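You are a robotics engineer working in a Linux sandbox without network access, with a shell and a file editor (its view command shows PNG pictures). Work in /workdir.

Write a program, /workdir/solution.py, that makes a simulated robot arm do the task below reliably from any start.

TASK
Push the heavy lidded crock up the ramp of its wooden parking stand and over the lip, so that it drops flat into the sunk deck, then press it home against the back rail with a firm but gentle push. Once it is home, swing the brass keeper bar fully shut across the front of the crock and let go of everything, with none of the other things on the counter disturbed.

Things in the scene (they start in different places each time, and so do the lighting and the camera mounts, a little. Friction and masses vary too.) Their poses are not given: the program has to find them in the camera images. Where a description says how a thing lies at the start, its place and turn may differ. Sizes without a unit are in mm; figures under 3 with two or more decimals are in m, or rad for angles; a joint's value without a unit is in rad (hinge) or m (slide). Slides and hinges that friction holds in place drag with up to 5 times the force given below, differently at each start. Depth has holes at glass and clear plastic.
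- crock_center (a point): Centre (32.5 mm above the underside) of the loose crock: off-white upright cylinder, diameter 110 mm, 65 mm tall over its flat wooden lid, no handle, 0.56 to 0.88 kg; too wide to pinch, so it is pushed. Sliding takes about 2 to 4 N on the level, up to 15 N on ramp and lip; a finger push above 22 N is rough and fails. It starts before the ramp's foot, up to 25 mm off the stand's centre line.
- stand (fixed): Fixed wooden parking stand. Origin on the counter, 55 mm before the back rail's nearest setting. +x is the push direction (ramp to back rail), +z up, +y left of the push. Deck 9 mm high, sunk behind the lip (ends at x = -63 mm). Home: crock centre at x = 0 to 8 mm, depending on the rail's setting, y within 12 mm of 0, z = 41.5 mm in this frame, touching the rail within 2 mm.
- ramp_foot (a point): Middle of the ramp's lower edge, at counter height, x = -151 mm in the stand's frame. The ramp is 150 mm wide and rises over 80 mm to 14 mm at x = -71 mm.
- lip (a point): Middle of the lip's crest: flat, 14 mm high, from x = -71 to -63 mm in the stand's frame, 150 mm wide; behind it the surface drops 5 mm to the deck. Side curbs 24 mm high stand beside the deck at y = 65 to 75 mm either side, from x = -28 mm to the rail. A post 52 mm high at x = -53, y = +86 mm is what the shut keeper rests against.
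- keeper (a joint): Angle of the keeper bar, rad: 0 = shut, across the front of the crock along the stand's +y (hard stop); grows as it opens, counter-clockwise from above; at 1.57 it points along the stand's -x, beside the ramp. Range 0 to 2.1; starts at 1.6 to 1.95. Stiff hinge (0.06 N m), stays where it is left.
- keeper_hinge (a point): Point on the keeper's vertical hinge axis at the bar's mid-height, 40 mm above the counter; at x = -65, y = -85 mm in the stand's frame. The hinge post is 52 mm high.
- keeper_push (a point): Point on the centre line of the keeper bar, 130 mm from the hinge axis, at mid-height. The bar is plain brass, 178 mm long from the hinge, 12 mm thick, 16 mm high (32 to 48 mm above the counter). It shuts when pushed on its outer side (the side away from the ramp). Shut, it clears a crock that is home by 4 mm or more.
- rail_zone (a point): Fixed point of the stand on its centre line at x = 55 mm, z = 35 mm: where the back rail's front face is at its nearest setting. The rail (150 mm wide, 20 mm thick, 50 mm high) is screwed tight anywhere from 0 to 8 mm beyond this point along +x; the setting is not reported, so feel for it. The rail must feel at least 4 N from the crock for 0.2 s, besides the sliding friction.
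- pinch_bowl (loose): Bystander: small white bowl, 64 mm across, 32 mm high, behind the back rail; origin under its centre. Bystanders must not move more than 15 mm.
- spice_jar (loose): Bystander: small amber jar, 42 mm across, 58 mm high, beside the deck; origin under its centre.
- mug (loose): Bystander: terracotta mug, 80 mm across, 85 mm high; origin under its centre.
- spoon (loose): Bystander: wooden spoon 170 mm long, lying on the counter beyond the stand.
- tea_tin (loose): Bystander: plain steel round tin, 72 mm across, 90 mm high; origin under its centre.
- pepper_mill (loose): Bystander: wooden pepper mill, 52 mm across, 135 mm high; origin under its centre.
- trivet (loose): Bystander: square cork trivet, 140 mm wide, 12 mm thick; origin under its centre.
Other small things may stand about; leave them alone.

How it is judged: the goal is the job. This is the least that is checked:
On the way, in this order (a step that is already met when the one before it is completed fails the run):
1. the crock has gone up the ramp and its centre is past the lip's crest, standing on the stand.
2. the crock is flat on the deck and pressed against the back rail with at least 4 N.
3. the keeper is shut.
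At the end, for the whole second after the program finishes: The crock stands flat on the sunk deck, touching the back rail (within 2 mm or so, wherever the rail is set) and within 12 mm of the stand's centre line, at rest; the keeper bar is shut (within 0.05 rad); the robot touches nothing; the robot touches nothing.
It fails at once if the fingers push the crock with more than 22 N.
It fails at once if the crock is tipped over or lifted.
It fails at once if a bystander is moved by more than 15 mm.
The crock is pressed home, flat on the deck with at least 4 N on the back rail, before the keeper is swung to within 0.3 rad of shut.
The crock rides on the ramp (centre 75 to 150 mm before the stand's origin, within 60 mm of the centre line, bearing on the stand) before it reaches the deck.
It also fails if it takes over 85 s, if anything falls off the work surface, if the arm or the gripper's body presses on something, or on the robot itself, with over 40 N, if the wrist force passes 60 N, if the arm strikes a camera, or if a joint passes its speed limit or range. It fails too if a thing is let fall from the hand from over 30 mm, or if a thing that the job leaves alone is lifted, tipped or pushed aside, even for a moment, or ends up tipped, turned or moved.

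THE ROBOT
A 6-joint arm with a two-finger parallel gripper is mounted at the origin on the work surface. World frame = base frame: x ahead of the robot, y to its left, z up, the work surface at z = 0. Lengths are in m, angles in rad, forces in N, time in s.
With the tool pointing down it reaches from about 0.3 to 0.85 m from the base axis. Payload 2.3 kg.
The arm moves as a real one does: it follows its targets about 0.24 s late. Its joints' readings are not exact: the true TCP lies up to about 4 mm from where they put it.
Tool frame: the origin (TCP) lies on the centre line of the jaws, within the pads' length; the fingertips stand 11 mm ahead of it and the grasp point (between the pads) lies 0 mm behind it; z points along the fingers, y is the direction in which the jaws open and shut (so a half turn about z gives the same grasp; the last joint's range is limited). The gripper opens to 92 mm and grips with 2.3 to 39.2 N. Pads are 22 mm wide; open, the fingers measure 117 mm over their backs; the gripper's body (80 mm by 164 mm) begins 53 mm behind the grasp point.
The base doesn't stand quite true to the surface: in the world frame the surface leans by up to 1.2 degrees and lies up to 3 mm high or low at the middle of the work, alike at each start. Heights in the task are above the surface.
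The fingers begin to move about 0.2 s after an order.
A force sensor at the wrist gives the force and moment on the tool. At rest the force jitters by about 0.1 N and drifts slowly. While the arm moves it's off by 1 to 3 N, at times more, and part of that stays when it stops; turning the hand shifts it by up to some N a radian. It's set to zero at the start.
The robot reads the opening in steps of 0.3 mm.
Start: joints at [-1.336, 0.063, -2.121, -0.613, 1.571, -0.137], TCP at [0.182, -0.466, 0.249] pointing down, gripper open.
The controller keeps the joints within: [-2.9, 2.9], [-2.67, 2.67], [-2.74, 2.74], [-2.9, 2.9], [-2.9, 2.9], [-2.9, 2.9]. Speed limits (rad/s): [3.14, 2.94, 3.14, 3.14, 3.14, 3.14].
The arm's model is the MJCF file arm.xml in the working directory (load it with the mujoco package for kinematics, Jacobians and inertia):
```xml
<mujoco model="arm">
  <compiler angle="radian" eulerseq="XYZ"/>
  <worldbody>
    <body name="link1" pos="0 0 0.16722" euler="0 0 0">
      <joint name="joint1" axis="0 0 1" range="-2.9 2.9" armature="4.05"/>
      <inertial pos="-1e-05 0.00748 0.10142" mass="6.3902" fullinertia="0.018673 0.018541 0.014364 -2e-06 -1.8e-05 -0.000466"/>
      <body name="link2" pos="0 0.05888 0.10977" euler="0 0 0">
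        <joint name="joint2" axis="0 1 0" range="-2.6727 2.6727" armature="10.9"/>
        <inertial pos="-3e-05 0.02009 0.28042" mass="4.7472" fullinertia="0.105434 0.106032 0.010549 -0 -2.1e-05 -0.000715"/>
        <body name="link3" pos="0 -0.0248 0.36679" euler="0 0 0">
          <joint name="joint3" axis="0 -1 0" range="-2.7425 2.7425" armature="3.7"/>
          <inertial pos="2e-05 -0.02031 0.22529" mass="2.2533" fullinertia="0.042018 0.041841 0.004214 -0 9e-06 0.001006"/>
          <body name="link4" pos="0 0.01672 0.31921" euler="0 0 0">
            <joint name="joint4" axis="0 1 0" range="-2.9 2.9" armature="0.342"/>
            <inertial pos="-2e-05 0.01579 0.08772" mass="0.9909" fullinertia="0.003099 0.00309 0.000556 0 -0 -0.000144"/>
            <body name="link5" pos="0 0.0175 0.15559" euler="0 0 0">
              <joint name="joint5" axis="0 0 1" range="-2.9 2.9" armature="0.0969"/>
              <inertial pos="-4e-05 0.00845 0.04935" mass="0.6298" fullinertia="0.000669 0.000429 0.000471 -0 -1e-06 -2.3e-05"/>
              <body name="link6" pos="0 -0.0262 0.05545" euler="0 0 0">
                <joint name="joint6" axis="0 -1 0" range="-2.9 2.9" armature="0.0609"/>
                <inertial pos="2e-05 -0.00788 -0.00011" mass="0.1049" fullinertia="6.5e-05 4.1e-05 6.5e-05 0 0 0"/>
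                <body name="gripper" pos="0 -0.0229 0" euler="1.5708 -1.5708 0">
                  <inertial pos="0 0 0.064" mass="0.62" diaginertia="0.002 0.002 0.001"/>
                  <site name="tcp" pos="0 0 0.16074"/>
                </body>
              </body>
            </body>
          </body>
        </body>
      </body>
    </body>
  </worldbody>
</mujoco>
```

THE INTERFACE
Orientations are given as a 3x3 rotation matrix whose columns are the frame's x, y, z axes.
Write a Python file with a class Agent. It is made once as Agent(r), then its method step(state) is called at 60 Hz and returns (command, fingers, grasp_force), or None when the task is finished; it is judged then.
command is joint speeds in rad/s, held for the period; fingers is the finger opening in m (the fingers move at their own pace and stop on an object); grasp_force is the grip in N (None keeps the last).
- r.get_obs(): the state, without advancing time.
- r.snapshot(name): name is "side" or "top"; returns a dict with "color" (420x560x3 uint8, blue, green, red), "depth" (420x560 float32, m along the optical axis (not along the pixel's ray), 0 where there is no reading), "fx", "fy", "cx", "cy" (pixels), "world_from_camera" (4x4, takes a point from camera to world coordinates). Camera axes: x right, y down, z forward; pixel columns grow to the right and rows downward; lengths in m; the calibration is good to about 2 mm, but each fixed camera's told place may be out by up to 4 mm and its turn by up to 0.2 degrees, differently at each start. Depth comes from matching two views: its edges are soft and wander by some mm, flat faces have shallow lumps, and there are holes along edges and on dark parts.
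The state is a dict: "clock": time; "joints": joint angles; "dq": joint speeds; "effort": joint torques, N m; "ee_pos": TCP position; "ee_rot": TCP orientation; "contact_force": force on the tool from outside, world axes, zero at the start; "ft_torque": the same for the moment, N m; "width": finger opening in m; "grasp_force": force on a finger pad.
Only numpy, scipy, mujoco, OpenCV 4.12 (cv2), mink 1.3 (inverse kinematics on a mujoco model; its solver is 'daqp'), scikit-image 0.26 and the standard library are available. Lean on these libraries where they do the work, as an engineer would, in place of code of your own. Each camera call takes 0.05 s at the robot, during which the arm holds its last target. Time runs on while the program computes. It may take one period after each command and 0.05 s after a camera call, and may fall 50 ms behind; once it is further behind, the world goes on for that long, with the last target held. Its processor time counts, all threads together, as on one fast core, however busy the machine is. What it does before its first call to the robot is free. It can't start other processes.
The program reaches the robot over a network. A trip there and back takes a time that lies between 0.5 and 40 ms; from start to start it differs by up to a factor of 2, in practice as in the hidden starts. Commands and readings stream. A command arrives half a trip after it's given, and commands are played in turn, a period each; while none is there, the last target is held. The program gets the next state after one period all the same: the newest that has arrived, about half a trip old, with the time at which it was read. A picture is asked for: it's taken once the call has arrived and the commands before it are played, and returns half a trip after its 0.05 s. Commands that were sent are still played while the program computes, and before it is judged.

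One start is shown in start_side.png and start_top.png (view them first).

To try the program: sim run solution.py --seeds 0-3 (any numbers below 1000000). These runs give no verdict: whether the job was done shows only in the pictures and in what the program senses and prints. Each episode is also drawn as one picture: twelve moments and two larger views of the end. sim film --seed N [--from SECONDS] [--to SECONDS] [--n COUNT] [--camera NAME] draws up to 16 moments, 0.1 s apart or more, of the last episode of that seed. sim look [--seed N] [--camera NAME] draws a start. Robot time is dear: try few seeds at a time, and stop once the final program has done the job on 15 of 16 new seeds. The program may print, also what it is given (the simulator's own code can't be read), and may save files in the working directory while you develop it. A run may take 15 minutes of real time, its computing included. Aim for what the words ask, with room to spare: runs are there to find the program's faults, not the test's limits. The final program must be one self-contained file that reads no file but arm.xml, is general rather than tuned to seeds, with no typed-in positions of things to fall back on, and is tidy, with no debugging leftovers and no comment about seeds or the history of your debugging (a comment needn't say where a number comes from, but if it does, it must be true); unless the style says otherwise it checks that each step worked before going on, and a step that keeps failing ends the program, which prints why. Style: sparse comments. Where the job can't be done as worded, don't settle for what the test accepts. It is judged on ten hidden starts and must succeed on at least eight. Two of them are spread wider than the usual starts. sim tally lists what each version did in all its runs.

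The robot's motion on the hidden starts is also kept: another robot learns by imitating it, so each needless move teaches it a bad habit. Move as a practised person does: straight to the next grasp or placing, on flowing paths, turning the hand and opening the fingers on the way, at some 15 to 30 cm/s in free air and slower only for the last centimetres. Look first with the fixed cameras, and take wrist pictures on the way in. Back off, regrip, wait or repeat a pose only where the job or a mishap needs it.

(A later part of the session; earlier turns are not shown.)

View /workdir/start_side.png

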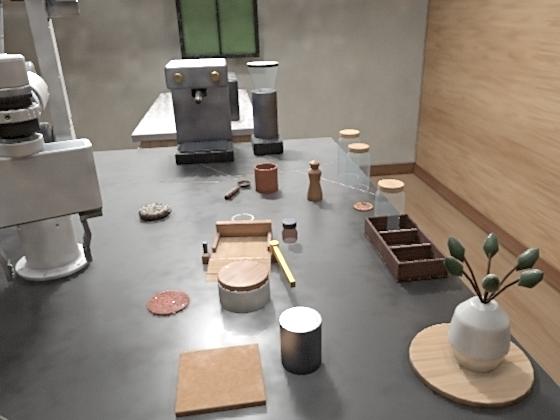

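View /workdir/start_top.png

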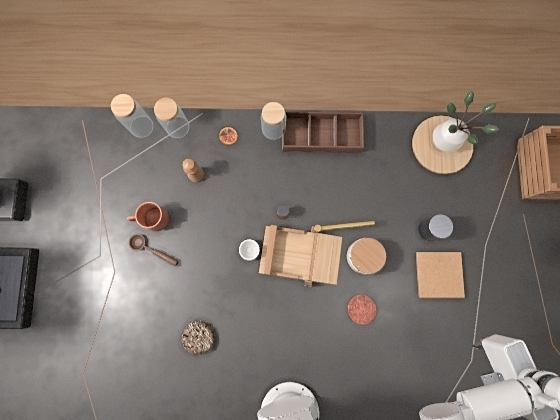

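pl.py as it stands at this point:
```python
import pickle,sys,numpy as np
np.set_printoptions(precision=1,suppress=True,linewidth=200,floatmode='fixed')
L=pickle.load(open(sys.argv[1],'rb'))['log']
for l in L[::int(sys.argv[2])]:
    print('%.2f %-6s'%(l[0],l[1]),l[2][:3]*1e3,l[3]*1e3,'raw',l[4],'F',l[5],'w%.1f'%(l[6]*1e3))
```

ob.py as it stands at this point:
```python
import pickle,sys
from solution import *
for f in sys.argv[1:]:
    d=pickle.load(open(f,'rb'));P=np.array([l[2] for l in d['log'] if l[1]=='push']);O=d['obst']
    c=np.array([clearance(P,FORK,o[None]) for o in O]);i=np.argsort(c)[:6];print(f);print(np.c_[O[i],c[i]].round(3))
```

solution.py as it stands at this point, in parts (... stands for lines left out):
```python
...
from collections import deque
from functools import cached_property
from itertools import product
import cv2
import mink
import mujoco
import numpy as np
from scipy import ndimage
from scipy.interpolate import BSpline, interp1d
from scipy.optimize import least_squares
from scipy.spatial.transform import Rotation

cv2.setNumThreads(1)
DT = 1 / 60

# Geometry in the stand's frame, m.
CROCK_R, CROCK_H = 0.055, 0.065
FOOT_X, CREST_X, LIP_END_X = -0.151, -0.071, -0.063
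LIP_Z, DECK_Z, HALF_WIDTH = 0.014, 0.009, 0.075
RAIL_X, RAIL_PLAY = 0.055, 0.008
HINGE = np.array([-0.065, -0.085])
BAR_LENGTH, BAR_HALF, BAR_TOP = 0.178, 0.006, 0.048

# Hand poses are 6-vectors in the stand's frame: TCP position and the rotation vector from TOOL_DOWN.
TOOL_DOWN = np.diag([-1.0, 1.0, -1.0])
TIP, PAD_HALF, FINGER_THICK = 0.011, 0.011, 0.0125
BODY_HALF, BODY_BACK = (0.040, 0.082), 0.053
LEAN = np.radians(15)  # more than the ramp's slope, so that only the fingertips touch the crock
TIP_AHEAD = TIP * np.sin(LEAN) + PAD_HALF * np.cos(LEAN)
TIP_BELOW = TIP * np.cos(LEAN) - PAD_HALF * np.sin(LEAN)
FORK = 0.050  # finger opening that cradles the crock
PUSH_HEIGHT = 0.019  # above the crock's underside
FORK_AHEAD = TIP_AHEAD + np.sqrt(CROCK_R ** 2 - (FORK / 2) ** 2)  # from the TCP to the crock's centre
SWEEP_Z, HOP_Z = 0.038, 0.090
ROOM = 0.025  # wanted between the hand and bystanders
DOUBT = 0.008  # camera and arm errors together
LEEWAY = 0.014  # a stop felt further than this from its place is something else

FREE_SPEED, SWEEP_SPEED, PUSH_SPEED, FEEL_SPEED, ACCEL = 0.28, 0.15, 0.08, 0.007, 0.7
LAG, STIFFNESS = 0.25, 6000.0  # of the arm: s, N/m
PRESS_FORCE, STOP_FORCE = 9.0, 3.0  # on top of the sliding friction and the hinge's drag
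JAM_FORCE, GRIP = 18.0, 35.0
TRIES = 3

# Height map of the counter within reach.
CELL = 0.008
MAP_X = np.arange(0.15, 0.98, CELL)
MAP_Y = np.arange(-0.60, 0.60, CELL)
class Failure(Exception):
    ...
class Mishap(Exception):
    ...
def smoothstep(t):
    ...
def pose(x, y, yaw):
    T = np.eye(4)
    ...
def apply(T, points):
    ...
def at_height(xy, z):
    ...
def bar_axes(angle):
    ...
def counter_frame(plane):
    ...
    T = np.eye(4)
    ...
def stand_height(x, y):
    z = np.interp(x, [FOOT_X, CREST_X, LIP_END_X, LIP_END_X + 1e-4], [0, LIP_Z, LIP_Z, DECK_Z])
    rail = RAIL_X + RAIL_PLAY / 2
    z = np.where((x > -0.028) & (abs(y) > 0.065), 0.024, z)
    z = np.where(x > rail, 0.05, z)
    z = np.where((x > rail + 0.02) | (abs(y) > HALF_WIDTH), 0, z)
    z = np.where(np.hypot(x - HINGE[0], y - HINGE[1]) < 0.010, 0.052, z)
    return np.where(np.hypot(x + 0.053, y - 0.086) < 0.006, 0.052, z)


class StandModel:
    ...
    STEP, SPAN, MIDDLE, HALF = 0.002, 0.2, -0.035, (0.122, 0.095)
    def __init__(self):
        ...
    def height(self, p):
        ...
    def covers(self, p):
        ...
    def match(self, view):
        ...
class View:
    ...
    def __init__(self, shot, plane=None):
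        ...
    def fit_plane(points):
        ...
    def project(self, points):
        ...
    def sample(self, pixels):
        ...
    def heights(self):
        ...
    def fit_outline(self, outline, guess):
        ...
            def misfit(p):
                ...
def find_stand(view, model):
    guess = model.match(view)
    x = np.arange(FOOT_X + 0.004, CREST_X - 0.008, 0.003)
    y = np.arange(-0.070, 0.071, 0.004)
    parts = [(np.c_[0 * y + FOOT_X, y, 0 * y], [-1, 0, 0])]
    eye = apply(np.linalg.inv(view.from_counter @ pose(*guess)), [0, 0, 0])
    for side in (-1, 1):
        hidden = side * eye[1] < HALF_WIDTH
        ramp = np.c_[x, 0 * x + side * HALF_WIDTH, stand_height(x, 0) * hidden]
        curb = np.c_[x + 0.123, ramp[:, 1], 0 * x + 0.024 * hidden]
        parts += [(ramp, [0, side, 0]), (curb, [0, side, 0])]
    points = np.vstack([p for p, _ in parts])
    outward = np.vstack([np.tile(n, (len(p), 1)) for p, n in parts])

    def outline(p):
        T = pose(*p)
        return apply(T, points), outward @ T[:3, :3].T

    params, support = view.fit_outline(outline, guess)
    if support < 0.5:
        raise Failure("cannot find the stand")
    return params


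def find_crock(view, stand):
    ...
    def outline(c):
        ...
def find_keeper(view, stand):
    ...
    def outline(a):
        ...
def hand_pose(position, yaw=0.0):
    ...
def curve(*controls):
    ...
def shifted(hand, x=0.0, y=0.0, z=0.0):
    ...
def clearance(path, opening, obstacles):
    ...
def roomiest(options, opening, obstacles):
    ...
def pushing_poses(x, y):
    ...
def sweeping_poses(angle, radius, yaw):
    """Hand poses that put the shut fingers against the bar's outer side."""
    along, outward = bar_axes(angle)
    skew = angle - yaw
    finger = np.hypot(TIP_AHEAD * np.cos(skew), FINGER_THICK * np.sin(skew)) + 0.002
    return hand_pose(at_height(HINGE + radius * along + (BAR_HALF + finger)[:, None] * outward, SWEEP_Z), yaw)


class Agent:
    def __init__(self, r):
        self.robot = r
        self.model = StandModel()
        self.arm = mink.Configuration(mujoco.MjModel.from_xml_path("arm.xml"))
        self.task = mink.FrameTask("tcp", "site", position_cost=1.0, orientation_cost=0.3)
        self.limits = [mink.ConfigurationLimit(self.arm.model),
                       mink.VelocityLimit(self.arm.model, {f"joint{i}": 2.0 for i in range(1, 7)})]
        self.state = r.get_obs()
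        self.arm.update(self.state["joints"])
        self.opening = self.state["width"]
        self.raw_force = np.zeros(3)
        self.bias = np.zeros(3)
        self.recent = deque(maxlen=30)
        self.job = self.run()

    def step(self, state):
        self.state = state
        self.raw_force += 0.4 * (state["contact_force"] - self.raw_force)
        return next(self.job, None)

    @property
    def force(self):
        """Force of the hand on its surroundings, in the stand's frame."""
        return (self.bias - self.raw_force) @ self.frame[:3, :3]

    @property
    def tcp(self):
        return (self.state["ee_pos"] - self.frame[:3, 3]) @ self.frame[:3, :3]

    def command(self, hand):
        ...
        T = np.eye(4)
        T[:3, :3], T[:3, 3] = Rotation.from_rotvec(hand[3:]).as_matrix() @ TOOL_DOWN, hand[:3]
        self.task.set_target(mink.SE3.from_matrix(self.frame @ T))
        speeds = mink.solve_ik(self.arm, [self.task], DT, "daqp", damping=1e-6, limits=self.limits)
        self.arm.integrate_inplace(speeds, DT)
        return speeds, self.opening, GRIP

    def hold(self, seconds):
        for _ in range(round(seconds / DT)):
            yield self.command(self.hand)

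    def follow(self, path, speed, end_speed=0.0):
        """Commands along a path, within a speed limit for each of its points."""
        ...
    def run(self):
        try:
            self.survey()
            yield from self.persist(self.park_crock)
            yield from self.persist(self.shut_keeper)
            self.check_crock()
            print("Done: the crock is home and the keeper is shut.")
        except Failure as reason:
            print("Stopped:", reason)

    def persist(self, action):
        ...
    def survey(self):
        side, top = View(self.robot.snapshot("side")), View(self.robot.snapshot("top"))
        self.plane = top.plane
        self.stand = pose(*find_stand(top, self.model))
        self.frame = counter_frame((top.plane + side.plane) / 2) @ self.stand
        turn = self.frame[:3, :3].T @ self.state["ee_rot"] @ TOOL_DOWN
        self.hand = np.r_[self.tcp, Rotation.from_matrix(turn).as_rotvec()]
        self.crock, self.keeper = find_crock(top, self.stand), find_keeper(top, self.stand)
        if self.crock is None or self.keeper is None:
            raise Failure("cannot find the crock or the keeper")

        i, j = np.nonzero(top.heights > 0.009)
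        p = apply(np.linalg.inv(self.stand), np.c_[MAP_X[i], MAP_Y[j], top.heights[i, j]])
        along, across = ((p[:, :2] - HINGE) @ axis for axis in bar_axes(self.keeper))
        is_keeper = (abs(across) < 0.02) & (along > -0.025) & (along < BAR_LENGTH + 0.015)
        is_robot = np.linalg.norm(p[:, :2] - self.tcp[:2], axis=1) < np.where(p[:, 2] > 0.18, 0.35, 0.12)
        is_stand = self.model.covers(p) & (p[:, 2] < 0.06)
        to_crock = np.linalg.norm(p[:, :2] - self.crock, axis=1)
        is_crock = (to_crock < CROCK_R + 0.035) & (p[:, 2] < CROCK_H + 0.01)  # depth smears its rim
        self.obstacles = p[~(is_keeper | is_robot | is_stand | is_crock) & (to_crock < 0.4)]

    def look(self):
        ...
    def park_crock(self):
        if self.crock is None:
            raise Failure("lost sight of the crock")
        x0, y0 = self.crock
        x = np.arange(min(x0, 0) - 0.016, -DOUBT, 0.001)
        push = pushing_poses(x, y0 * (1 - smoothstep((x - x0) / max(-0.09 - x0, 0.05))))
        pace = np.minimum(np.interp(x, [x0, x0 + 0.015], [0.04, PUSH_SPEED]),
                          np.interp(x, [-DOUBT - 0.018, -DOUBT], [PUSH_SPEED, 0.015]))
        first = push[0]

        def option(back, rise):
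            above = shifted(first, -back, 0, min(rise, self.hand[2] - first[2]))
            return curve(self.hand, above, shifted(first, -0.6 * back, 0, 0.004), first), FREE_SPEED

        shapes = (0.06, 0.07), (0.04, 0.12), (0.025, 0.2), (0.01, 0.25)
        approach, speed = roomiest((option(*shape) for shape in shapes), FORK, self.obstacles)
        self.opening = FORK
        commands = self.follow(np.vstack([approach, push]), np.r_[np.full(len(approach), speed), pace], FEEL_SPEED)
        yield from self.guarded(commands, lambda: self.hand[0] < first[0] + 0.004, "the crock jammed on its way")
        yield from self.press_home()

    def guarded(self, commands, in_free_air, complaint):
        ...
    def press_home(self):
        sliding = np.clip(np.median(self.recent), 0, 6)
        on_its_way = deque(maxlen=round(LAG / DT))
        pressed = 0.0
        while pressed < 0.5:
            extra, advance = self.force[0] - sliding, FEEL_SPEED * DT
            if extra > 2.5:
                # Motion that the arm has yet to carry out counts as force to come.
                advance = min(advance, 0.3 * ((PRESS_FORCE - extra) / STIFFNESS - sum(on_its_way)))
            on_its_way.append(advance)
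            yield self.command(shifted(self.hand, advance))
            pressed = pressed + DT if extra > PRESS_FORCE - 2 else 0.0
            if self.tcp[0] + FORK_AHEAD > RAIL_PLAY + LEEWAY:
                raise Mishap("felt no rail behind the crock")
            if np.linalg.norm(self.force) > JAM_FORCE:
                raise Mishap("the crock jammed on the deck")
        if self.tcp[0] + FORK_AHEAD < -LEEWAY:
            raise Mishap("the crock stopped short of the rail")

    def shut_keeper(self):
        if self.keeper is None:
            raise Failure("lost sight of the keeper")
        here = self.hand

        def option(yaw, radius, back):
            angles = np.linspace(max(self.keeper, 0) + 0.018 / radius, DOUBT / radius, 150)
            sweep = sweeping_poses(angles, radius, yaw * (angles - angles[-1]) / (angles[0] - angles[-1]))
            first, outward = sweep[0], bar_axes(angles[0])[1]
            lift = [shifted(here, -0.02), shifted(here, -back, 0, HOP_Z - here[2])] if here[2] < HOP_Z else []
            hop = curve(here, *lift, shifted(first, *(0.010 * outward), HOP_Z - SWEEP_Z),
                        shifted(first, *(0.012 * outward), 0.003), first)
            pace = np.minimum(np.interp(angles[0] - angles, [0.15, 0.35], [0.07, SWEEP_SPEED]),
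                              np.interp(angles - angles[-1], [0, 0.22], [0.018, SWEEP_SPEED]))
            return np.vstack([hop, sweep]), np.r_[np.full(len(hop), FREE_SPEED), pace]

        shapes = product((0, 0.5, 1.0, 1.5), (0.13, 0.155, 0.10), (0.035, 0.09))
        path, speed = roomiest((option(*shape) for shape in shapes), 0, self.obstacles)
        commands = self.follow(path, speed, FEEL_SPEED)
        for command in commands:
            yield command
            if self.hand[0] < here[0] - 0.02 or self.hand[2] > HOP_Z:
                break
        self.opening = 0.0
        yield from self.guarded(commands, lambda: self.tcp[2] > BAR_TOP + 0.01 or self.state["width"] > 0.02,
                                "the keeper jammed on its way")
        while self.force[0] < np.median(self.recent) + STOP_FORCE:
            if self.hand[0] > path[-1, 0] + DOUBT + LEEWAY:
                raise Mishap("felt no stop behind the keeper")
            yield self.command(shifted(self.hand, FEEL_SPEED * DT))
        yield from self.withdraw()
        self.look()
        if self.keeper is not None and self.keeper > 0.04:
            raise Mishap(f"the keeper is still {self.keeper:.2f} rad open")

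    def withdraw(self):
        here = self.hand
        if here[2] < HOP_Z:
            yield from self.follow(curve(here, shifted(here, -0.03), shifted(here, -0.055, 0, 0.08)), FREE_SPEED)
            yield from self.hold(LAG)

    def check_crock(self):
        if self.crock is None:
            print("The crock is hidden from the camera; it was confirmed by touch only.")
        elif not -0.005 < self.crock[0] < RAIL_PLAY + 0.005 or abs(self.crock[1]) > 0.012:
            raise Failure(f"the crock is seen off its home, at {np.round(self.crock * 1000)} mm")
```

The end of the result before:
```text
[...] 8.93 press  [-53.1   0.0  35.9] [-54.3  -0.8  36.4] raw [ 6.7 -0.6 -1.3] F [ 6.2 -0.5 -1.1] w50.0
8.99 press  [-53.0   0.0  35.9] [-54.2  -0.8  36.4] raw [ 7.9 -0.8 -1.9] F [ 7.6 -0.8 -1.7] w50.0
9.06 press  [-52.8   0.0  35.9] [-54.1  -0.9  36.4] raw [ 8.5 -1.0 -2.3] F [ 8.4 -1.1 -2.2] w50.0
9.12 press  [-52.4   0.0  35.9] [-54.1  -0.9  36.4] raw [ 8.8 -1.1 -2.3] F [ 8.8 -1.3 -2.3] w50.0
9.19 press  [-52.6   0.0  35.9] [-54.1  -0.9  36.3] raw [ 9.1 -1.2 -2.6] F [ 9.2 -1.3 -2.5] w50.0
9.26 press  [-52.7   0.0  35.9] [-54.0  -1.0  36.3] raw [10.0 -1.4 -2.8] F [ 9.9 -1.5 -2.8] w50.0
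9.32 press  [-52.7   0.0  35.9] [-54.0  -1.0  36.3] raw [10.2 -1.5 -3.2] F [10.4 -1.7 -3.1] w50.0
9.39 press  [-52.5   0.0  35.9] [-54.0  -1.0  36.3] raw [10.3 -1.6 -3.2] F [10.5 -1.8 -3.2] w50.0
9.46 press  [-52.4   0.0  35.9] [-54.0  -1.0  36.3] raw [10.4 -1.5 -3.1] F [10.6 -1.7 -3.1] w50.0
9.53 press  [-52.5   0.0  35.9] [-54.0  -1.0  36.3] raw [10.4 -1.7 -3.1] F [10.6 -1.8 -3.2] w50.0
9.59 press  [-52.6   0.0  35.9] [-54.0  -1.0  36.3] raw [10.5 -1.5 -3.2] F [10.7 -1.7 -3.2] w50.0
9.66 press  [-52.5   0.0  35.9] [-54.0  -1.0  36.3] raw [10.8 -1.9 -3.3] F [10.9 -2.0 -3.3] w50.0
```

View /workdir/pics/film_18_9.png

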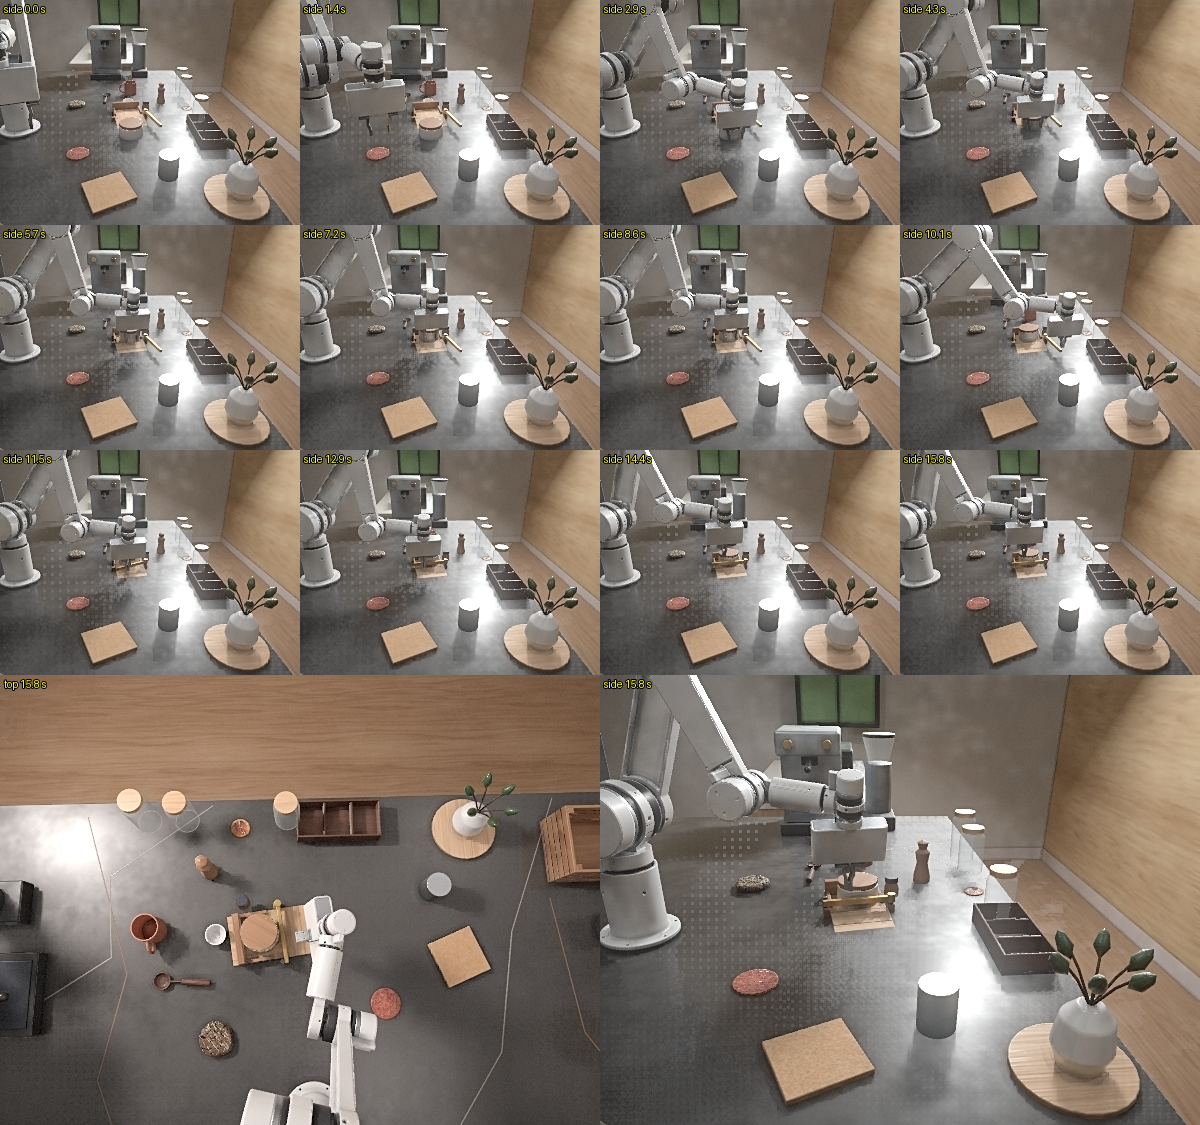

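```bash
cd /workdir; python - <<'E'
s=open('solution.py').read()
def rep(a,b):
    global s
    assert s.count(a)==1,a
    s=s.replace(a,b)
rep('''        on_its_way = deque(maxlen=round(LAG / DT))
        pressed = 0.0
''','''        on_its_way = pressed = 0.0
''')
rep("sum(on_its_way)","on_its_way")
rep("on_its_way.append(advance)","on_its_way += advance - on_its_way * DT / LAG")
rep("0.3 * ((PRESS_FORCE","0.2 * ((PRESS_FORCE")
open('solution.py','w').write(s)
E
cat > ik.py <<'E'
from solution import *
import pickle,glob
for f in ('data/r_78056.pkl','data/r_84037.pkl','data/r_118020.pkl'):
    d=pickle.load(open(f,'rb'));q=np.array([l[7] for l in d['log']]);print(d['stand'][:2,3].round(2),q.min(0).round(2),q.max(0).round(2))
class R:
    def get_obs(s): return dict(joints=np.array([-1.336,0.063,-2.121,-0.613,1.571,-0.137]),width=.09)
M=StandModel();import solution;solution.StandModel=lambda:M
for sx,sy,yaw in product((.33,.36,.39,.62,.66),(.06,.32),(1.2,1.57,1.95)):
    a=Agent(R());a.frame=pose(sx,sy,yaw);T=a.arm.get_transform_frame_to_world('tcp','site').as_matrix();L=np.linalg.inv(a.frame)@T
    h=np.r_[L[:3,3],Rotation.from_matrix(L[:3,:3]@TOOL_DOWN).as_rotvec()]
    x=np.arange(-.28,0,.001);p=pushing_poses(x,0*x);k=sweeping_poses(np.linspace(2.1,0,150),.13,np.zeros(150));out=[]
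    for path in (np.vstack([curve(h,shifted(p[0],-.06,0,.07),p[0]),p]),np.vstack([curve(p[-1],k[0]),k])):
        e=0;v=0
        for c in a.follow(path,.28):
            e=max(e,np.linalg.norm(a.arm.get_transform_frame_to_world('tcp','site').translation()-apply(a.frame,a.hand[:3])));v=max(v,abs(c[0]).max())
        out+=[round(e*1e3,1),round(v,2)]
    print(sx,sy,yaw,*out)
E
python ik.py
cat > off_tail.py <<'E'

_B = Agent
class Agent(_B):
    def survey(s):
        super().survey(); s.frame = s.frame @ pose(0, -0.007, 0)
E
cat solution.py dev_tail.py off_tail.py > fault.py; sim run fault.py --seeds 9
```

```text
[0.39 0.28] [-1.34 -0.   -2.65 -1.84  1.57 -0.14] [ 0.26  0.77 -2.04 -0.61  1.82  1.69]
[0.42 0.19] [-1.34  0.06 -2.67 -1.84  1.57 -0.14] [ 0.04  0.76 -2.08 -0.61  1.82  1.58]
[0.59 0.1 ] [-1.34  0.06 -2.26 -1.42  1.57 -0.14] [-0.13  0.91 -1.54 -0.61  1.83  1.65]
0.33 0.06 1.2 46.5 1.46 68.9 1.47
0.33 0.06 1.57 15.9 0.81 36.7 1.17
0.33 0.06 1.95 0.0 0.74 3.5 0.93
0.33 0.32 1.2 91.9 2.0 53.9 2.0
0.33 0.32 1.57 19.3 1.26 19.0 1.4
0.33 0.32 1.95 0.0 0.64 0.0 0.92
0.36 0.06 1.2 30.4 1.36 56.1 1.42
0.36 0.06 1.57 0.0 0.76 21.2 1.16
0.36 0.06 1.95 0.0 0.73 0.0 0.95
0.36 0.32 1.2 82.0 2.0 34.5 1.66
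0.36 0.32 1.57 0.1 1.32 0.0 1.13
0.36 0.32 1.95 0.0 0.6 0.0 0.94
0.39 0.06 1.2 11.9 1.26 39.5 1.38
0.39 0.06 1.57 0.0 0.77 3.5 0.98
0.39 0.06 1.95 0.0 0.74 0.0 0.98
0.39 0.32 1.2 70.0 2.0 11.8 1.4
0.39 0.32 1.57 0.0 1.06 0.0 0.96
0.39 0.32 1.95 0.0 0.56 0.0 0.96
0.62 0.06 1.2 0.0 0.98 0.0 1.09
0.62 0.06 1.57 0.0 0.72 0.0 1.25
0.62 0.06 1.95 0.0 1.02 0.1 1.67
0.62 0.32 1.2 0.0 0.89 0.0 1.03
0.62 0.32 1.57 0.0 0.69 0.0 1.27
0.62 0.32 1.95 0.0 0.69 0.1 1.7
0.66 0.06 1.2 0.0 0.95 0.0 1.18
0.66 0.06 1.57 0.0 0.7 0.0 1.44
0.66 0.06 1.95 0.0 1.23 5.0 2.0
0.66 0.32 1.2 0.0 0.87 0.0 1.11
0.66 0.32 1.57 0.0 0.69 0.0 1.45
0.66 0.32 1.95 0.0 0.83 23.1 2.0
seed 9: ran (15.97 s, 0.12 s of it while the program computed)
  peaks (forces smoothed over 0.04 s; joint_speed as a share of its limit): {'wrist_N': 11.32, 'joint_speed': 0.3}
  printed:
    room [0] 1 0.101
    press: slide 2.7 F [10.7 -3.9 -2.5] x -0.6
    room [0] 1 0.051
    stop x -86.1
    Stopped: the crock is seen off its home, at [  2. -13.] mm
    start [-224.   20.] 1.76 stand [0.509 0.147] 1.7 END [  1.5 -12.9] 0.0 cpu [0.196 0.035 0.008]
    {'push': (6.0, 5.7), 'press': (11.7, 2.6), 'keeper': (11.8, 5.0), 'away': (8.4, 1.0)} data/r_101029.pkl
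seed 9 drawn, picture: /workdir/pics/film_19_9.png
1 run
```

```bash
cd /workdir; cat > v4.py <<'E'
import pickle,sys
from solution import *
ims=[]
for f in sys.argv[1:]:
    d=pickle.load(open(f,'rb'));S=d['stand'];sh=d['shots']['top'];v=View(sh,d['plane']);K=10
    im=cv2.resize(sh['color'],None,fx=K,fy=K,interpolation=cv2.INTER_CUBIC);c=find_crock(v,S);print(c)
    def dr(p):
        px=(v.project(apply(S,np.array(p,float)))+.5)*K-.5
        cv2.polylines(im,[np.int32(px*16)],False,(255,0,0),1,cv2.LINE_AA,4)
    dr([[-.071,-.075,.014],[-.151,-.075,0],[-.151,.075,0],[-.071,.075,.014],[-.071,-.075,.014]])
    for y in(-.075,-.065,.065,.075):dr([[-.028,y,.024],[.055,y,.024]])
    dr([[.055,-.075,.05],[.055,.075,.05],[.075,.075,.05],[.075,-.075,.05],[.055,-.075,.05]])
    th=np.linspace(0,6.3,60);dr(np.c_[c[0]+.055*np.cos(th),c[1]+.055*np.sin(th),0*th+.074]);dr(np.c_[HINGE[0]+.01*np.cos(th),HINGE[1]+.01*np.sin(th),0*th+.052])
    u,w=(v.project(apply(S,[-.04,0,0]))*K).astype(int);ims.append(im[w-420:w+380,u-480:u+420])
cv2.imwrite('pics/z.png',np.hstack(ims))
E
python v4.py data/r_101029.pkl data/r_118020.pkl
```

View /workdir/pics/z.png

```text
[ 0.00109976 -0.01299812]
[ 0.00302529 -0.00442608]
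```

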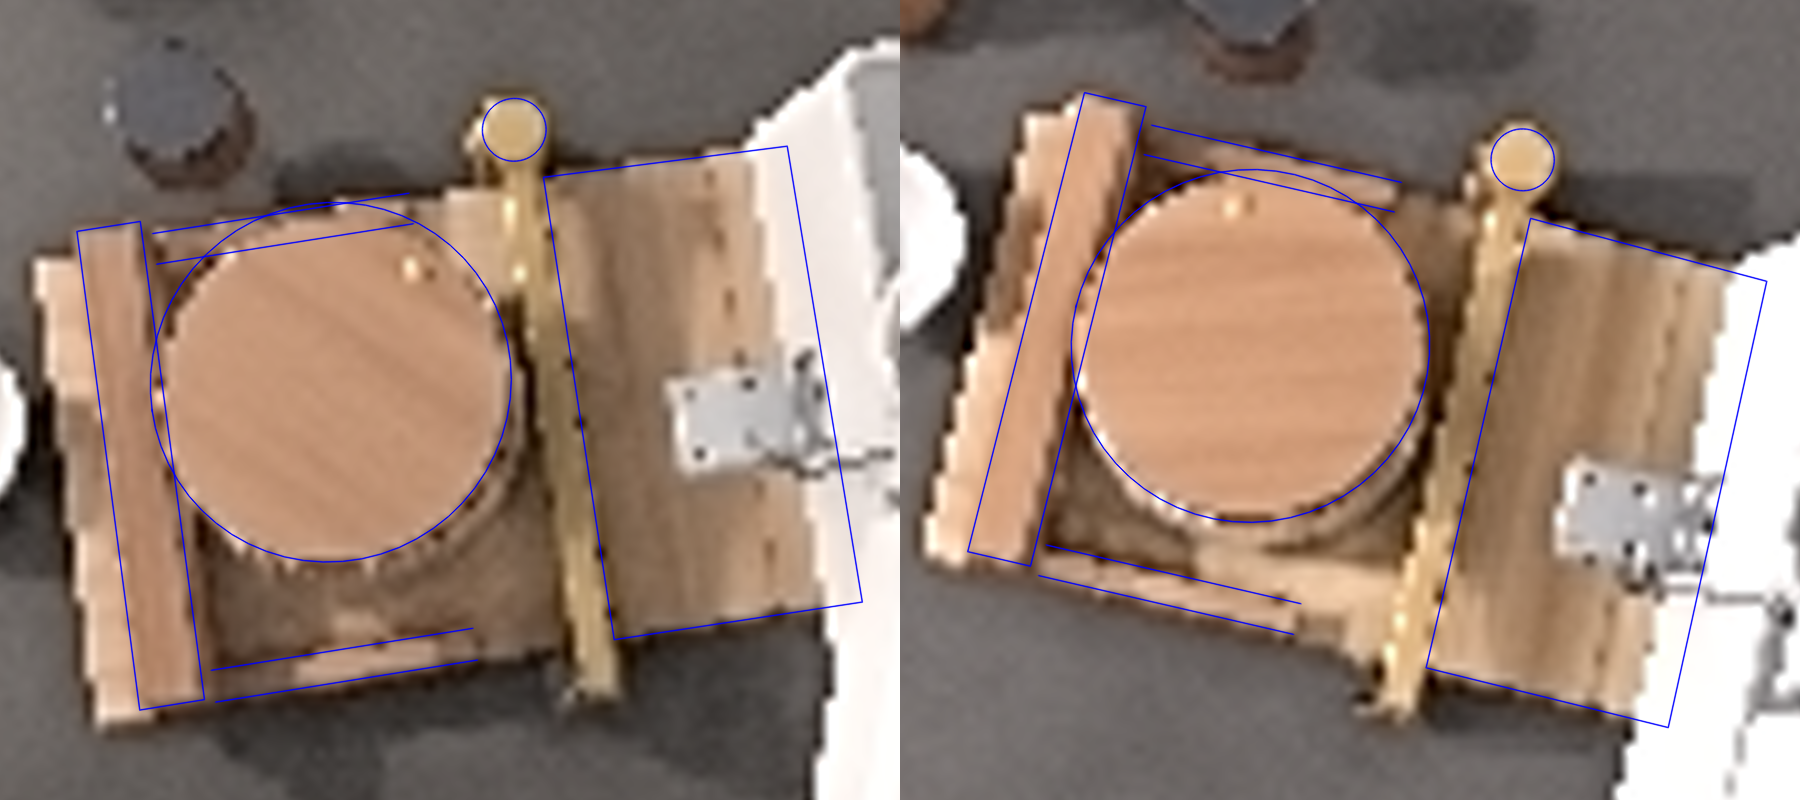

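```bash
cd /workdir; python - <<'E'
s=open('solution.py').read()
def rep(a,b):
    global s
    assert s.count(a)==1,a
    s=s.replace(a,b)
rep("SWEEP_Z, HOP_Z =","WRIST_BACK, WRIST_NEAREST = 0.21, 0.385  # nearer the base, the elbow folds up to its limit\nSWEEP_Z, HOP_Z =")
rep("mink.ConfigurationLimit(self.arm.model)","mink.ConfigurationLimit(self.arm.model, min_distance_from_limits=0.02)")
rep('''    def hold(self, seconds):''','''    def within_reach(self, poses, opening):
        """Roll the hand about the push direction where the wrist would come too near the base."""
        turn = Rotation.from_rotvec(poses[:, 3:])
        wrist = apply(self.frame, poses[:, :3] + turn.apply([0, 0, WRIST_BACK]))
        roll = np.clip((WRIST_NEAREST - np.linalg.norm(wrist[:, :2], axis=1)) / WRIST_BACK, 0, 0.3)
        rise = (opening / 2 + FINGER_THICK) * np.sin(roll)
        turn = Rotation.from_euler("x", roll[:, None] * np.sign(self.base[1])) * turn
        return np.c_[poses[:, :2], poses[:, 2] + rise, turn.as_rotvec()]

    def hold(self, seconds):''')
rep('''    @property
    def tcp(self):''','''    @property
    def base(self):
        return -self.frame[:3, 3] @ self.frame[:3, :3]

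    @property
    def tcp(self):''')
rep('''        push = pushing_poses(x, y0 * (1 - smoothstep((x - x0) / max(-0.09 - x0, 0.05))))
''','''        y = y0 * (1 - smoothstep((x - x0) / max(-0.09 - x0, 0.05)))
        push = self.within_reach(pushing_poses(x, y), FORK)
''')
rep('''            sweep = sweeping_poses(angles, radius, yaw * (angles - angles[-1]) / (angles[0] - angles[-1]))
''','''            yaws = np.linspace(yaw, 0, len(angles))
            sweep = self.within_reach(sweeping_poses(angles, radius, yaws), 0)
''')
rep('''        shapes = product((0, 0.5, 1.0, 1.5), (0.13, 0.155, 0.10), (0.035, 0.09))
''','''        longest = max(abs(self.base[1]) - HINGE[1] - WRIST_NEAREST + 0.02, 0.10)
        shapes = product((0, 0.5, 1.0, 1.5), np.minimum((0.13, 0.155, 0.10), longest), (0.035, 0.09))
''')
rep('''        elif not -0.005 < self.crock[0] < RAIL_PLAY + 0.005 or abs(self.crock[1]) > 0.012:''',
'''        elif np.any(abs(self.crock - [RAIL_PLAY / 2, 0]) > np.array([RAIL_PLAY / 2, CURB_Y - CROCK_R]) + SIGHT):''')
rep("LEEWAY = 0.014","SIGHT = 0.005  # error of the lid's place when it is seen against the wooden stand\nLEEWAY = 0.014")
rep("LIP_Z, DECK_Z, HALF_WIDTH = 0.014, 0.009, 0.075","LIP_Z, DECK_Z, CURB_Y, HALF_WIDTH = 0.014, 0.009, 0.065, 0.075")
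rep("(abs(y) > 0.065)","(abs(y) > CURB_Y)")
rep('''        hidden = side * eye[1] < HALF_WIDTH
        ramp = np.c_[x, 0 * x + side * HALF_WIDTH, stand_height(x, 0) * hidden]
        curb = np.c_[x + 0.123, ramp[:, 1], 0 * x + 0.024 * hidden]
''','''        faces_away = side * eye[1] < HALF_WIDTH  # then the top edge is the outline, not the bottom one
        ramp = np.c_[x, 0 * x + side * HALF_WIDTH, stand_height(x, 0) * faces_away]
        curb = np.c_[x - FOOT_X - 0.028, ramp[:, 1], 0 * x + 0.024 * faces_away]
''')
open('solution.py','w').write(s)
t=open('ik.py').read()
t=t.replace("p=pushing_poses(x,0*x);k=sweeping_poses(np.linspace(2.1,0,150),.13,np.zeros(150));out=[]","p=a.within_reach(pushing_poses(x,.025*np.clip((-.09-x)/.15,0,1)),FORK);k=a.within_reach(sweeping_poses(np.linspace(2.1,0,150),min(.13,max(a.base[1]-HINGE[1]-.365,.1)),np.zeros(150)),0);out=[a.base[1].round(3),abs(p[:,3]).max().round(2),abs(k[:,3]).max().round(2)]")
t=t.replace("(.33,.36,.39,.62,.66),(.06,.32),(1.2,1.57,1.95)","(.35,.38,.41,.45),(.08,.3),(1.25,1.57,1.9)")
open('ik.py','w').write(t)
E
python ik.py; cat solution.py dev_tail.py > dev.py; sim run dev.py --seeds 3-4
```

```text
[0.39 0.28] [-1.34 -0.   -2.65 -1.84  1.57 -0.14] [ 0.26  0.77 -2.04 -0.61  1.82  1.69]
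[0.42 0.19] [-1.34  0.06 -2.67 -1.84  1.57 -0.14] [ 0.04  0.76 -2.08 -0.61  1.82  1.58]
[0.59 0.1 ] [-1.34  0.06 -2.26 -1.42  1.57 -0.14] [-0.13  0.91 -1.54 -0.61  1.83  1.65]
0.35 0.08 1.25 0.307 0.3 0.3 0.0 1.03 0.3 2.0
0.35 0.08 1.57 0.35 0.16 0.21 0.0 0.85 0.0 1.47
0.35 0.08 1.9 0.357 0.0 0.0 0.0 0.65 0.0 0.92
0.35 0.3 1.25 0.238 0.3 0.3 39.3 1.66 0.0 1.68
0.35 0.3 1.57 0.35 0.26 0.08 0.1 1.39 0.0 1.04
0.35 0.3 1.9 0.428 0.0 0.0 0.0 0.67 0.0 0.92
0.38 0.08 1.25 0.335 0.25 0.28 0.1 1.18 0.0 1.8
0.38 0.08 1.57 0.38 0.02 0.07 0.0 0.77 0.0 0.91
0.38 0.08 1.9 0.385 0.0 0.0 0.0 0.57 0.0 0.94
0.38 0.3 1.25 0.266 0.3 0.17 25.9 1.78 0.0 1.11
0.38 0.3 1.57 0.38 0.12 0.0 0.1 1.28 0.0 0.89
0.38 0.3 1.9 0.457 0.0 0.0 0.0 0.63 0.0 0.94
0.41 0.08 1.25 0.364 0.12 0.14 0.1 1.29 0.0 1.27
0.41 0.08 1.57 0.41 0.0 0.07 0.0 0.76 0.0 0.92
0.41 0.08 1.9 0.414 0.0 0.0 0.0 0.56 0.0 0.99
0.41 0.3 1.25 0.294 0.3 0.03 12.3 2.0 0.0 1.01
0.41 0.3 1.57 0.41 0.0 0.0 0.0 1.08 0.0 0.93
0.41 0.3 1.9 0.485 0.0 0.0 0.0 0.59 0.0 0.96
0.45 0.08 1.25 0.402 0.0 0.06 0.0 1.13 0.0 0.99
0.45 0.08 1.57 0.45 0.0 0.0 0.0 0.76 0.0 0.93
0.45 0.08 1.9 0.452 0.0 0.0 0.0 0.56 0.0 1.04
0.45 0.3 1.25 0.332 0.3 0.0 0.1 1.98 0.0 0.85
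0.45 0.3 1.57 0.45 0.0 0.0 0.0 0.85 0.0 0.96
0.45 0.3 1.9 0.523 0.0 0.0 0.0 0.56 0.0 1.0
seed 3: ran (17.77 s, 0.13 s of it while the program computed)
  peaks (forces smoothed over 0.04 s; joint_speed as a share of its limit): {'wrist_N': 10.19, 'joint_speed': 0.4}
  printed:
    room [0] 1 0.095
    press: slide 1.7 F [10.1 -1.5 -1.2] x 9.2
    room [0] 1 0.065
    stop x -83.2
    Done: the crock is home and the keeper is shut.
    start [-255.   -6.] 1.66 stand [0.423 0.188] 1.6 END [ 6.3 -2.5] -0.007 cpu [0.202 0.034 0.006]
    {'push': (5.1, 5.8), 'press': (10.3, 4.0), 'keeper': (10.4, 5.2), 'away': (9.6, 1.0)} data/r_84037.pkl
seed 4: ran (16.22 s, 0.19 s of it while the program computed)
  peaks (forces smoothed over 0.04 s; joint_speed as a share of its limit): {'wrist_N': 10.75, 'joint_speed': 0.41}
  printed:
    room [0] 1 0.092
    press: slide 2.1 F [ 9.4 -1.  -2.9] x 5.7
    room [2] 24 0.021
    stop x -87.6
    Done: the crock is home and the keeper is shut.
    start [-229.   -7.] 1.8 stand [0.468 0.185] 1.36 END [7.5 0.5] 0.001 cpu [0.2   0.075 0.04 ]
    {'push': (5.5, 5.6), 'press': (9.9, 3.0), 'keeper': (10.6, 4.9), 'away': (10.5, 1.0)} data/r_93036.pkl
seed 3 drawn, picture: /workdir/pics/film_21_3.png
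seed 4 drawn, picture: /workdir/pics/film_21_4.png
2 run
```

```bash
cd /workdir; sed -i "s/l\[1\]=='push'/l[1]=='keeper'/;s/P,FORK/P,0/" ob.py; python ob.py data/r_93036.pkl data/r_118020.pkl data/r_78056.pkl; python pl.py data/r_93036.pkl 4 | awk '$2=="press"' | tail -20
```

```text
data/r_93036.pkl
[[-0.186 -0.091  0.009  0.021]
 [-0.063  0.099  0.013  0.039]
 [-0.055  0.101  0.009  0.045]
 [ 0.022 -0.103  0.052  0.072]
 [ 0.023 -0.111  0.057  0.073]
 [ 0.029 -0.102  0.059  0.074]]
data/r_118020.pkl
[[-0.133 -0.126  0.01   0.039]
 [-0.125 -0.125  0.01   0.047]
 [-0.117 -0.123  0.011  0.053]
 [-0.216 -0.275  0.035  0.06 ]
 [-0.208 -0.273  0.034  0.061]
 [-0.2   -0.272  0.035  0.061]]
data/r_78056.pkl
[[-0.071  0.096  0.012  0.043]
 [-0.011 -0.107  0.058  0.051]
 [-0.003 -0.108  0.06   0.053]
 [-0.002 -0.1    0.054  0.055]
 [-0.012 -0.115  0.056  0.056]
 [-0.01  -0.099  0.048  0.056]]
7.51 press  [-58.9   0.0  35.9] [-60.5  -0.7  36.5] raw [2.2 0.1 0.0] F [ 2.5  0.0 -0.0] w50.0
7.58 press  [-58.4   0.0  35.9] [-60.0  -0.7  36.5] raw [ 2.3 -0.0 -0.2] F [ 2.5  0.0 -0.2] w50.0
7.64 press  [-57.9   0.0  35.9] [-59.6  -0.7  36.5] raw [ 2.1 -0.1 -0.2] F [ 2.5 -0.0 -0.2] w50.0
7.71 press  [-57.5   0.0  35.9] [-59.1  -0.7  36.5] raw [ 2.3  0.2 -0.4] F [ 2.5  0.1 -0.3] w50.0
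7.78 press  [-57.0   0.0  35.9] [-58.6  -0.7  36.5] raw [ 2.5  0.1 -0.1] F [ 2.7  0.1 -0.1] w50.0
7.84 press  [-56.5   0.0  35.9] [-58.2  -0.7  36.5] raw [ 2.3  0.1 -0.2] F [ 2.6  0.2 -0.2] w50.0
7.91 press  [-56.1   0.0  35.9] [-57.7  -0.7  36.5] raw [ 2.1  0.0 -0.2] F [ 2.4  0.2 -0.2] w50.0
7.97 press  [-55.6   0.0  35.9] [-57.3  -0.7  36.4] raw [ 2.9 -0.2 -0.2] F [ 2.7 -0.1 -0.2] w50.0
8.04 press  [-55.1   0.0  35.9] [-57.1  -0.7  36.4] raw [ 4.9 -0.3 -1.1] F [ 4.5 -0.2 -0.9] w50.0
8.11 press  [-55.6   0.0  35.9] [-56.9  -0.8  36.4] raw [ 7.0 -0.6 -1.9] F [ 6.6 -0.4 -1.6] w50.0
8.18 press  [-55.7   0.0  35.9] [-56.8  -0.9  36.3] raw [ 8.6 -1.0 -2.5] F [ 8.3 -0.7 -2.3] w50.0
8.24 press  [-55.8   0.0  35.9] [-56.7  -0.9  36.3] raw [ 9.0 -0.9 -2.8] F [ 9.1 -0.8 -2.7] w50.0
8.31 press  [-55.8   0.0  35.9] [-56.7  -0.9  36.3] raw [ 9.1 -0.9 -2.8] F [ 9.3 -0.9 -2.9] w50.0
8.38 press  [-55.8   0.0  35.9] [-56.7  -0.9  36.3] raw [ 9.0 -0.9 -2.8] F [ 9.3 -0.9 -2.8] w50.0
8.44 press  [-55.7   0.0  35.9] [-56.7  -0.9  36.3] raw [ 8.9 -1.0 -3.0] F [ 9.2 -1.0 -2.9] w50.0
8.51 press  [-55.7   0.0  35.9] [-56.7  -0.9  36.3] raw [ 8.9 -0.9 -2.8] F [ 9.3 -0.9 -2.9] w50.0
8.57 press  [-55.6   0.0  35.9] [-56.7  -0.9  36.3] raw [ 9.0 -0.9 -2.8] F [ 9.3 -0.9 -2.9] w50.0
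8.64 press  [-55.5   0.0  35.9] [-56.7  -0.9  36.3] raw [ 9.2 -0.9 -2.8] F [ 9.4 -0.9 -2.9] w50.0
8.71 press  [-55.5   0.0  35.9] [-56.7  -0.9  36.3] raw [ 9.1 -1.0 -2.9] F [ 9.4 -0.9 -2.9] w50.0
8.78 press  [-55.4   0.0  35.9] [-56.7  -0.9  36.3] raw [ 9.1 -0.9 -2.9] F [ 9.4 -0.9 -2.9] w50.0
```

```bash
cd /workdir; python - <<'E'
s=open('solution.py').read()
def rep(a,b):
    global s
    assert s.count(a)==1,a
    s=s.replace(a,b)
rep("(abs(across) < 0.02) & (along > -0.025) & (along < BAR_LENGTH + 0.015)","(abs(across) < 0.035) & (along > -0.03) & (along < BAR_LENGTH + 0.03) & (p[:, 2] < 0.06)")
rep("on_its_way * DT / LAG","on_its_way * DT / (0.8 * LAG)")
rep("PRESS_FORCE, STOP_FORCE = 9.0","PRESS_FORCE, STOP_FORCE = 9.5")
rep('''            raise Mishap("the crock stopped short of the rail")
''','''            raise Mishap("the crock stopped short of the rail")
        print(f"Pressed home with {extra:.1f} N on top of {sliding:.1f} N of friction.")
''')
a=s.index("    def check_crock")
s=s[:a]+'''    def confirm(self):
        if self.crock is None or self.keeper is None:
            print("Done, going by touch: the arm hides the stand from the camera.")
            return
        seen = f"crock at {np.round(self.crock * 1000)} mm, keeper at {self.keeper:.3f} rad"
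        if np.any(abs(self.crock - [RAIL_PLAY / 2, 0]) > np.array([RAIL_PLAY / 2, CURB_Y - CROCK_R]) + SIGHT):
            raise Failure(f"the crock is not home: {seen}")
        print("Done:", seen)
'''
rep('''            self.check_crock()
            print("Done: the crock is home and the keeper is shut.")
''','''            self.confirm()
''')
open('solution.py','w').write(s)
E
sim run solution.py --seeds 100-105
```

```text
seed 100: ran (17.68 s, 0.15 s of it while the program computed)
  peaks (forces smoothed over 0.04 s; joint_speed as a share of its limit): {'wrist_N': 11.84, 'joint_speed': 0.29}
  printed:
    Pressed home with 8.7 N on top of 2.3 N of friction.
    Done: crock at [5. 0.] mm, keeper at 0.009 rad
seed 101: ran (16.94 s, 0.15 s of it while the program computed)
  peaks (forces smoothed over 0.04 s; joint_speed as a share of its limit): {'wrist_N': 10.81, 'joint_speed': 0.28}
  printed:
    Pressed home with 8.8 N on top of 1.7 N of friction.
    Done: crock at [ 8. -2.] mm, keeper at -0.008 rad
seed 102: ran (15.89 s, 0.14 s of it while the program computed)
  peaks (forces smoothed over 0.04 s; joint_speed as a share of its limit): {'wrist_N': 10.89, 'joint_speed': 0.28}
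  printed:
    Pressed home with 8.8 N on top of 1.2 N of friction.
    Done: crock at [ 9. -4.] mm, keeper at -0.011 rad
seed 103: ran (14.79 s, 0.14 s of it while the program computed)
  peaks (forces smoothed over 0.04 s; joint_speed as a share of its limit): {'wrist_N': 11.52, 'joint_speed': 0.29}
  printed:
    Pressed home with 8.8 N on top of 1.7 N of friction.
    Done: crock at [ 7. -3.] mm, keeper at -0.008 rad
seed 104: ran (16.63 s, 0.12 s of it while the program computed)
  peaks (forces smoothed over 0.04 s; joint_speed as a share of its limit): {'wrist_N': 11.75, 'joint_speed': 0.34}
  printed:
    Pressed home with 8.7 N on top of 1.7 N of friction.
    Done: crock at [6. 4.] mm, keeper at 0.014 rad
seed 105: ran (15.08 s, 0.12 s of it while the program computed)
  peaks (forces smoothed over 0.04 s; joint_speed as a share of its limit): {'wrist_N': 11.71, 'joint_speed': 0.29}
  printed:
    Pressed home with 8.7 N on top of 1.7 N of friction.
    Done: crock at [ 4. -4.] mm, keeper at 0.011 rad
seed 100 drawn, picture: /workdir/pics/film_27_100.png
seed 101 drawn, picture: /workdir/pics/film_27_101.png
seed 102 drawn, picture: /workdir/pics/film_27_102.png
seed 103 drawn, picture: /workdir/pics/film_27_103.png
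seed 104 drawn, picture: /workdir/pics/film_27_104.png
seed 105 drawn, picture: /workdir/pics/film_27_105.png
6 run
```

```bash
cd /workdir; sim run solution.py --seeds 106-115 | grep -v drawn; python - <<'E'
import cv2,glob,numpy as np
ends=[];diffs=[]
for s in range(100,116):
    im=cv2.imread(sorted(glob.glob(f'pics/film_*_{s}.png'))[-1])
    e=cv2.resize(im[800:1040,110:430],None,fx=1.5,fy=1.5,interpolation=cv2.INTER_CUBIC);cv2.putText(e,str(s),(5,20),0,.7,(0,255,255),2);ends.append(e)
    a,b=im[:225,:300],im[450:675,900:1200];diffs.append(cv2.resize(np.clip(cv2.absdiff(a,b)*3.,0,255).astype('uint8')[55:,40:],None,fx=1.8,fy=1.8))
for n,l in(('ends',ends),('diffs',diffs)):cv2.imwrite(f'pics/{n}.png',np.vstack([np.hstack(l[i:i+4]) for i in range(0,16,4)]))
E
sim tally | tail -20
```

View /workdir/pics/ends.png

View /workdir/pics/diffs.png

```text
seed 106: ran (16.38 s, 0.13 s of it while the program computed)
  peaks (forces smoothed over 0.04 s; joint_speed as a share of its limit): {'wrist_N': 11.44, 'joint_speed': 0.27}
  printed:
    Pressed home with 8.8 N on top of 2.5 N of friction.
    Done: crock at [ 2. -2.] mm, keeper at 0.004 rad
seed 107: ran (17.55 s, 0.13 s of it while the program computed)
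  peaks (forces smoothed over 0.04 s; joint_speed as a share of its limit): {'wrist_N': 10.97, 'joint_speed': 0.35}
  printed:
    Pressed home with 8.7 N on top of 2.6 N of friction.
    Done: crock at [3. 0.] mm, keeper at -0.011 rad
seed 108: ran (17.16 s, 0.13 s of it while the program computed)
  peaks (forces smoothed over 0.04 s; joint_speed as a share of its limit): {'wrist_N': 10.67, 'joint_speed': 0.39}
  printed:
    Pressed home with 8.7 N on top of 1.9 N of friction.
    Done: crock at [4. 0.] mm, keeper at 0.000 rad
seed 109: ran (18.42 s, 0.14 s of it while the program computed)
  peaks (forces smoothed over 0.04 s; joint_speed as a share of its limit): {'wrist_N': 10.75, 'joint_speed': 0.41}
  printed:
    Pressed home with 8.6 N on top of 2.0 N of friction.
    Done: crock at [5. 0.] mm, keeper at -0.003 rad
seed 110: ran (16.87 s, 0.12 s of it while the program computed)
  peaks (forces smoothed over 0.04 s; joint_speed as a share of its limit): {'wrist_N': 10.74, 'joint_speed': 0.31}
  printed:
    Pressed home with 8.7 N on top of 1.6 N of friction.
    Done: crock at [2. 5.] mm, keeper at -0.002 rad
seed 111: ran (1.53 s, 0.12 s of it while the program computed)
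  peaks (forces smoothed over 0.04 s; joint_speed as a share of its limit): {'wrist_N': 0.01, 'joint_speed': 0.0}
  printed:
    Stopped: no room for the hand between the things on the counter
seed 112: ran (15.32 s, 0.12 s of it while the program computed)
  peaks (forces smoothed over 0.04 s; joint_speed as a share of its limit): {'wrist_N': 12.01, 'joint_speed': 0.27}
  printed:
    Pressed home with 8.8 N on top of 1.6 N of friction.
    Done: crock at [2. 0.] mm, keeper at -0.001 rad
seed 113: ran (15.57 s, 0.12 s of it while the program computed)
  peaks (forces smoothed over 0.04 s; joint_speed as a share of its limit): {'wrist_N': 10.72, 'joint_speed': 0.3}
  printed:
    Pressed home with 8.7 N on top of 1.7 N of friction.
    Done: crock at [ 1. -5.] mm, keeper at 0.005 rad
seed 114: ran (17.29 s, 0.12 s of it while the program computed)
  peaks (forces smoothed over 0.04 s; joint_speed as a share of its limit): {'wrist_N': 10.13, 'joint_speed': 0.38}
  printed:
    Pressed home with 8.7 N on top of 1.4 N of friction.
    Done: crock at [6. 1.] mm, keeper at -0.004 rad
seed 115: ran (15.98 s, 0.13 s of it while the program computed)
  peaks (forces smoothed over 0.04 s; joint_speed as a share of its limit): {'wrist_N': 10.17, 'joint_speed': 0.34}
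  printed:
    Pressed home with 8.7 N on top of 1.1 N of friction.
    Done: crock at [2. 4.] mm, keeper at 0.009 rad
10 run
version 1, grab.py: 8 runs, on seeds 0-7; peak wrist force 0 N, highest fall 0 mm, largest shift of a thing to be left alone 0 mm
version 2, dev.py: 2 runs, on seeds 0-1; peak wrist force 18 N, highest fall 0 mm, largest shift of a thing to be left alone 0 mm
version 3, dev.py: 4 runs, on seeds 2-5; peak wrist force 12 N, highest fall 0 mm, largest shift of a thing to be left alone 0 mm
version 4, fault.py: 1 runs, on seeds 6; peak wrist force 11 N, highest fall 0 mm, largest shift of a thing to be left alone 0 mm
version 5, dev.py: 3 runs, on seeds 7-9; peak wrist force 12 N, highest fall 0 mm, largest shift of a thing to be left alone 0 mm
version 6, fault.py: 1 runs, on seeds 9; peak wrist force 11 N, highest fall 0 mm, largest shift of a thing to be left alone 0 mm
version 7, dev.py: 2 runs, on seeds 3-4; peak wrist force 11 N, highest fall 0 mm, largest shift of a thing to be left alone 0 mm
version 8, solution.py as it stands: 16 runs, on seeds 100-115; peak wrist force 12 N, highest fall 0 mm, largest shift of a thing to be left alone 0 mm
Traceback (most recent call last):
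  File "<stdin>", line 4, in <module>
IndexError: list index out of range
```

```text
The path /workdir/pics/ends.png does not exist. Please provide a valid path.
```

```text
The path /workdir/pics/diffs.png does not exist. Please provide a valid path.
```

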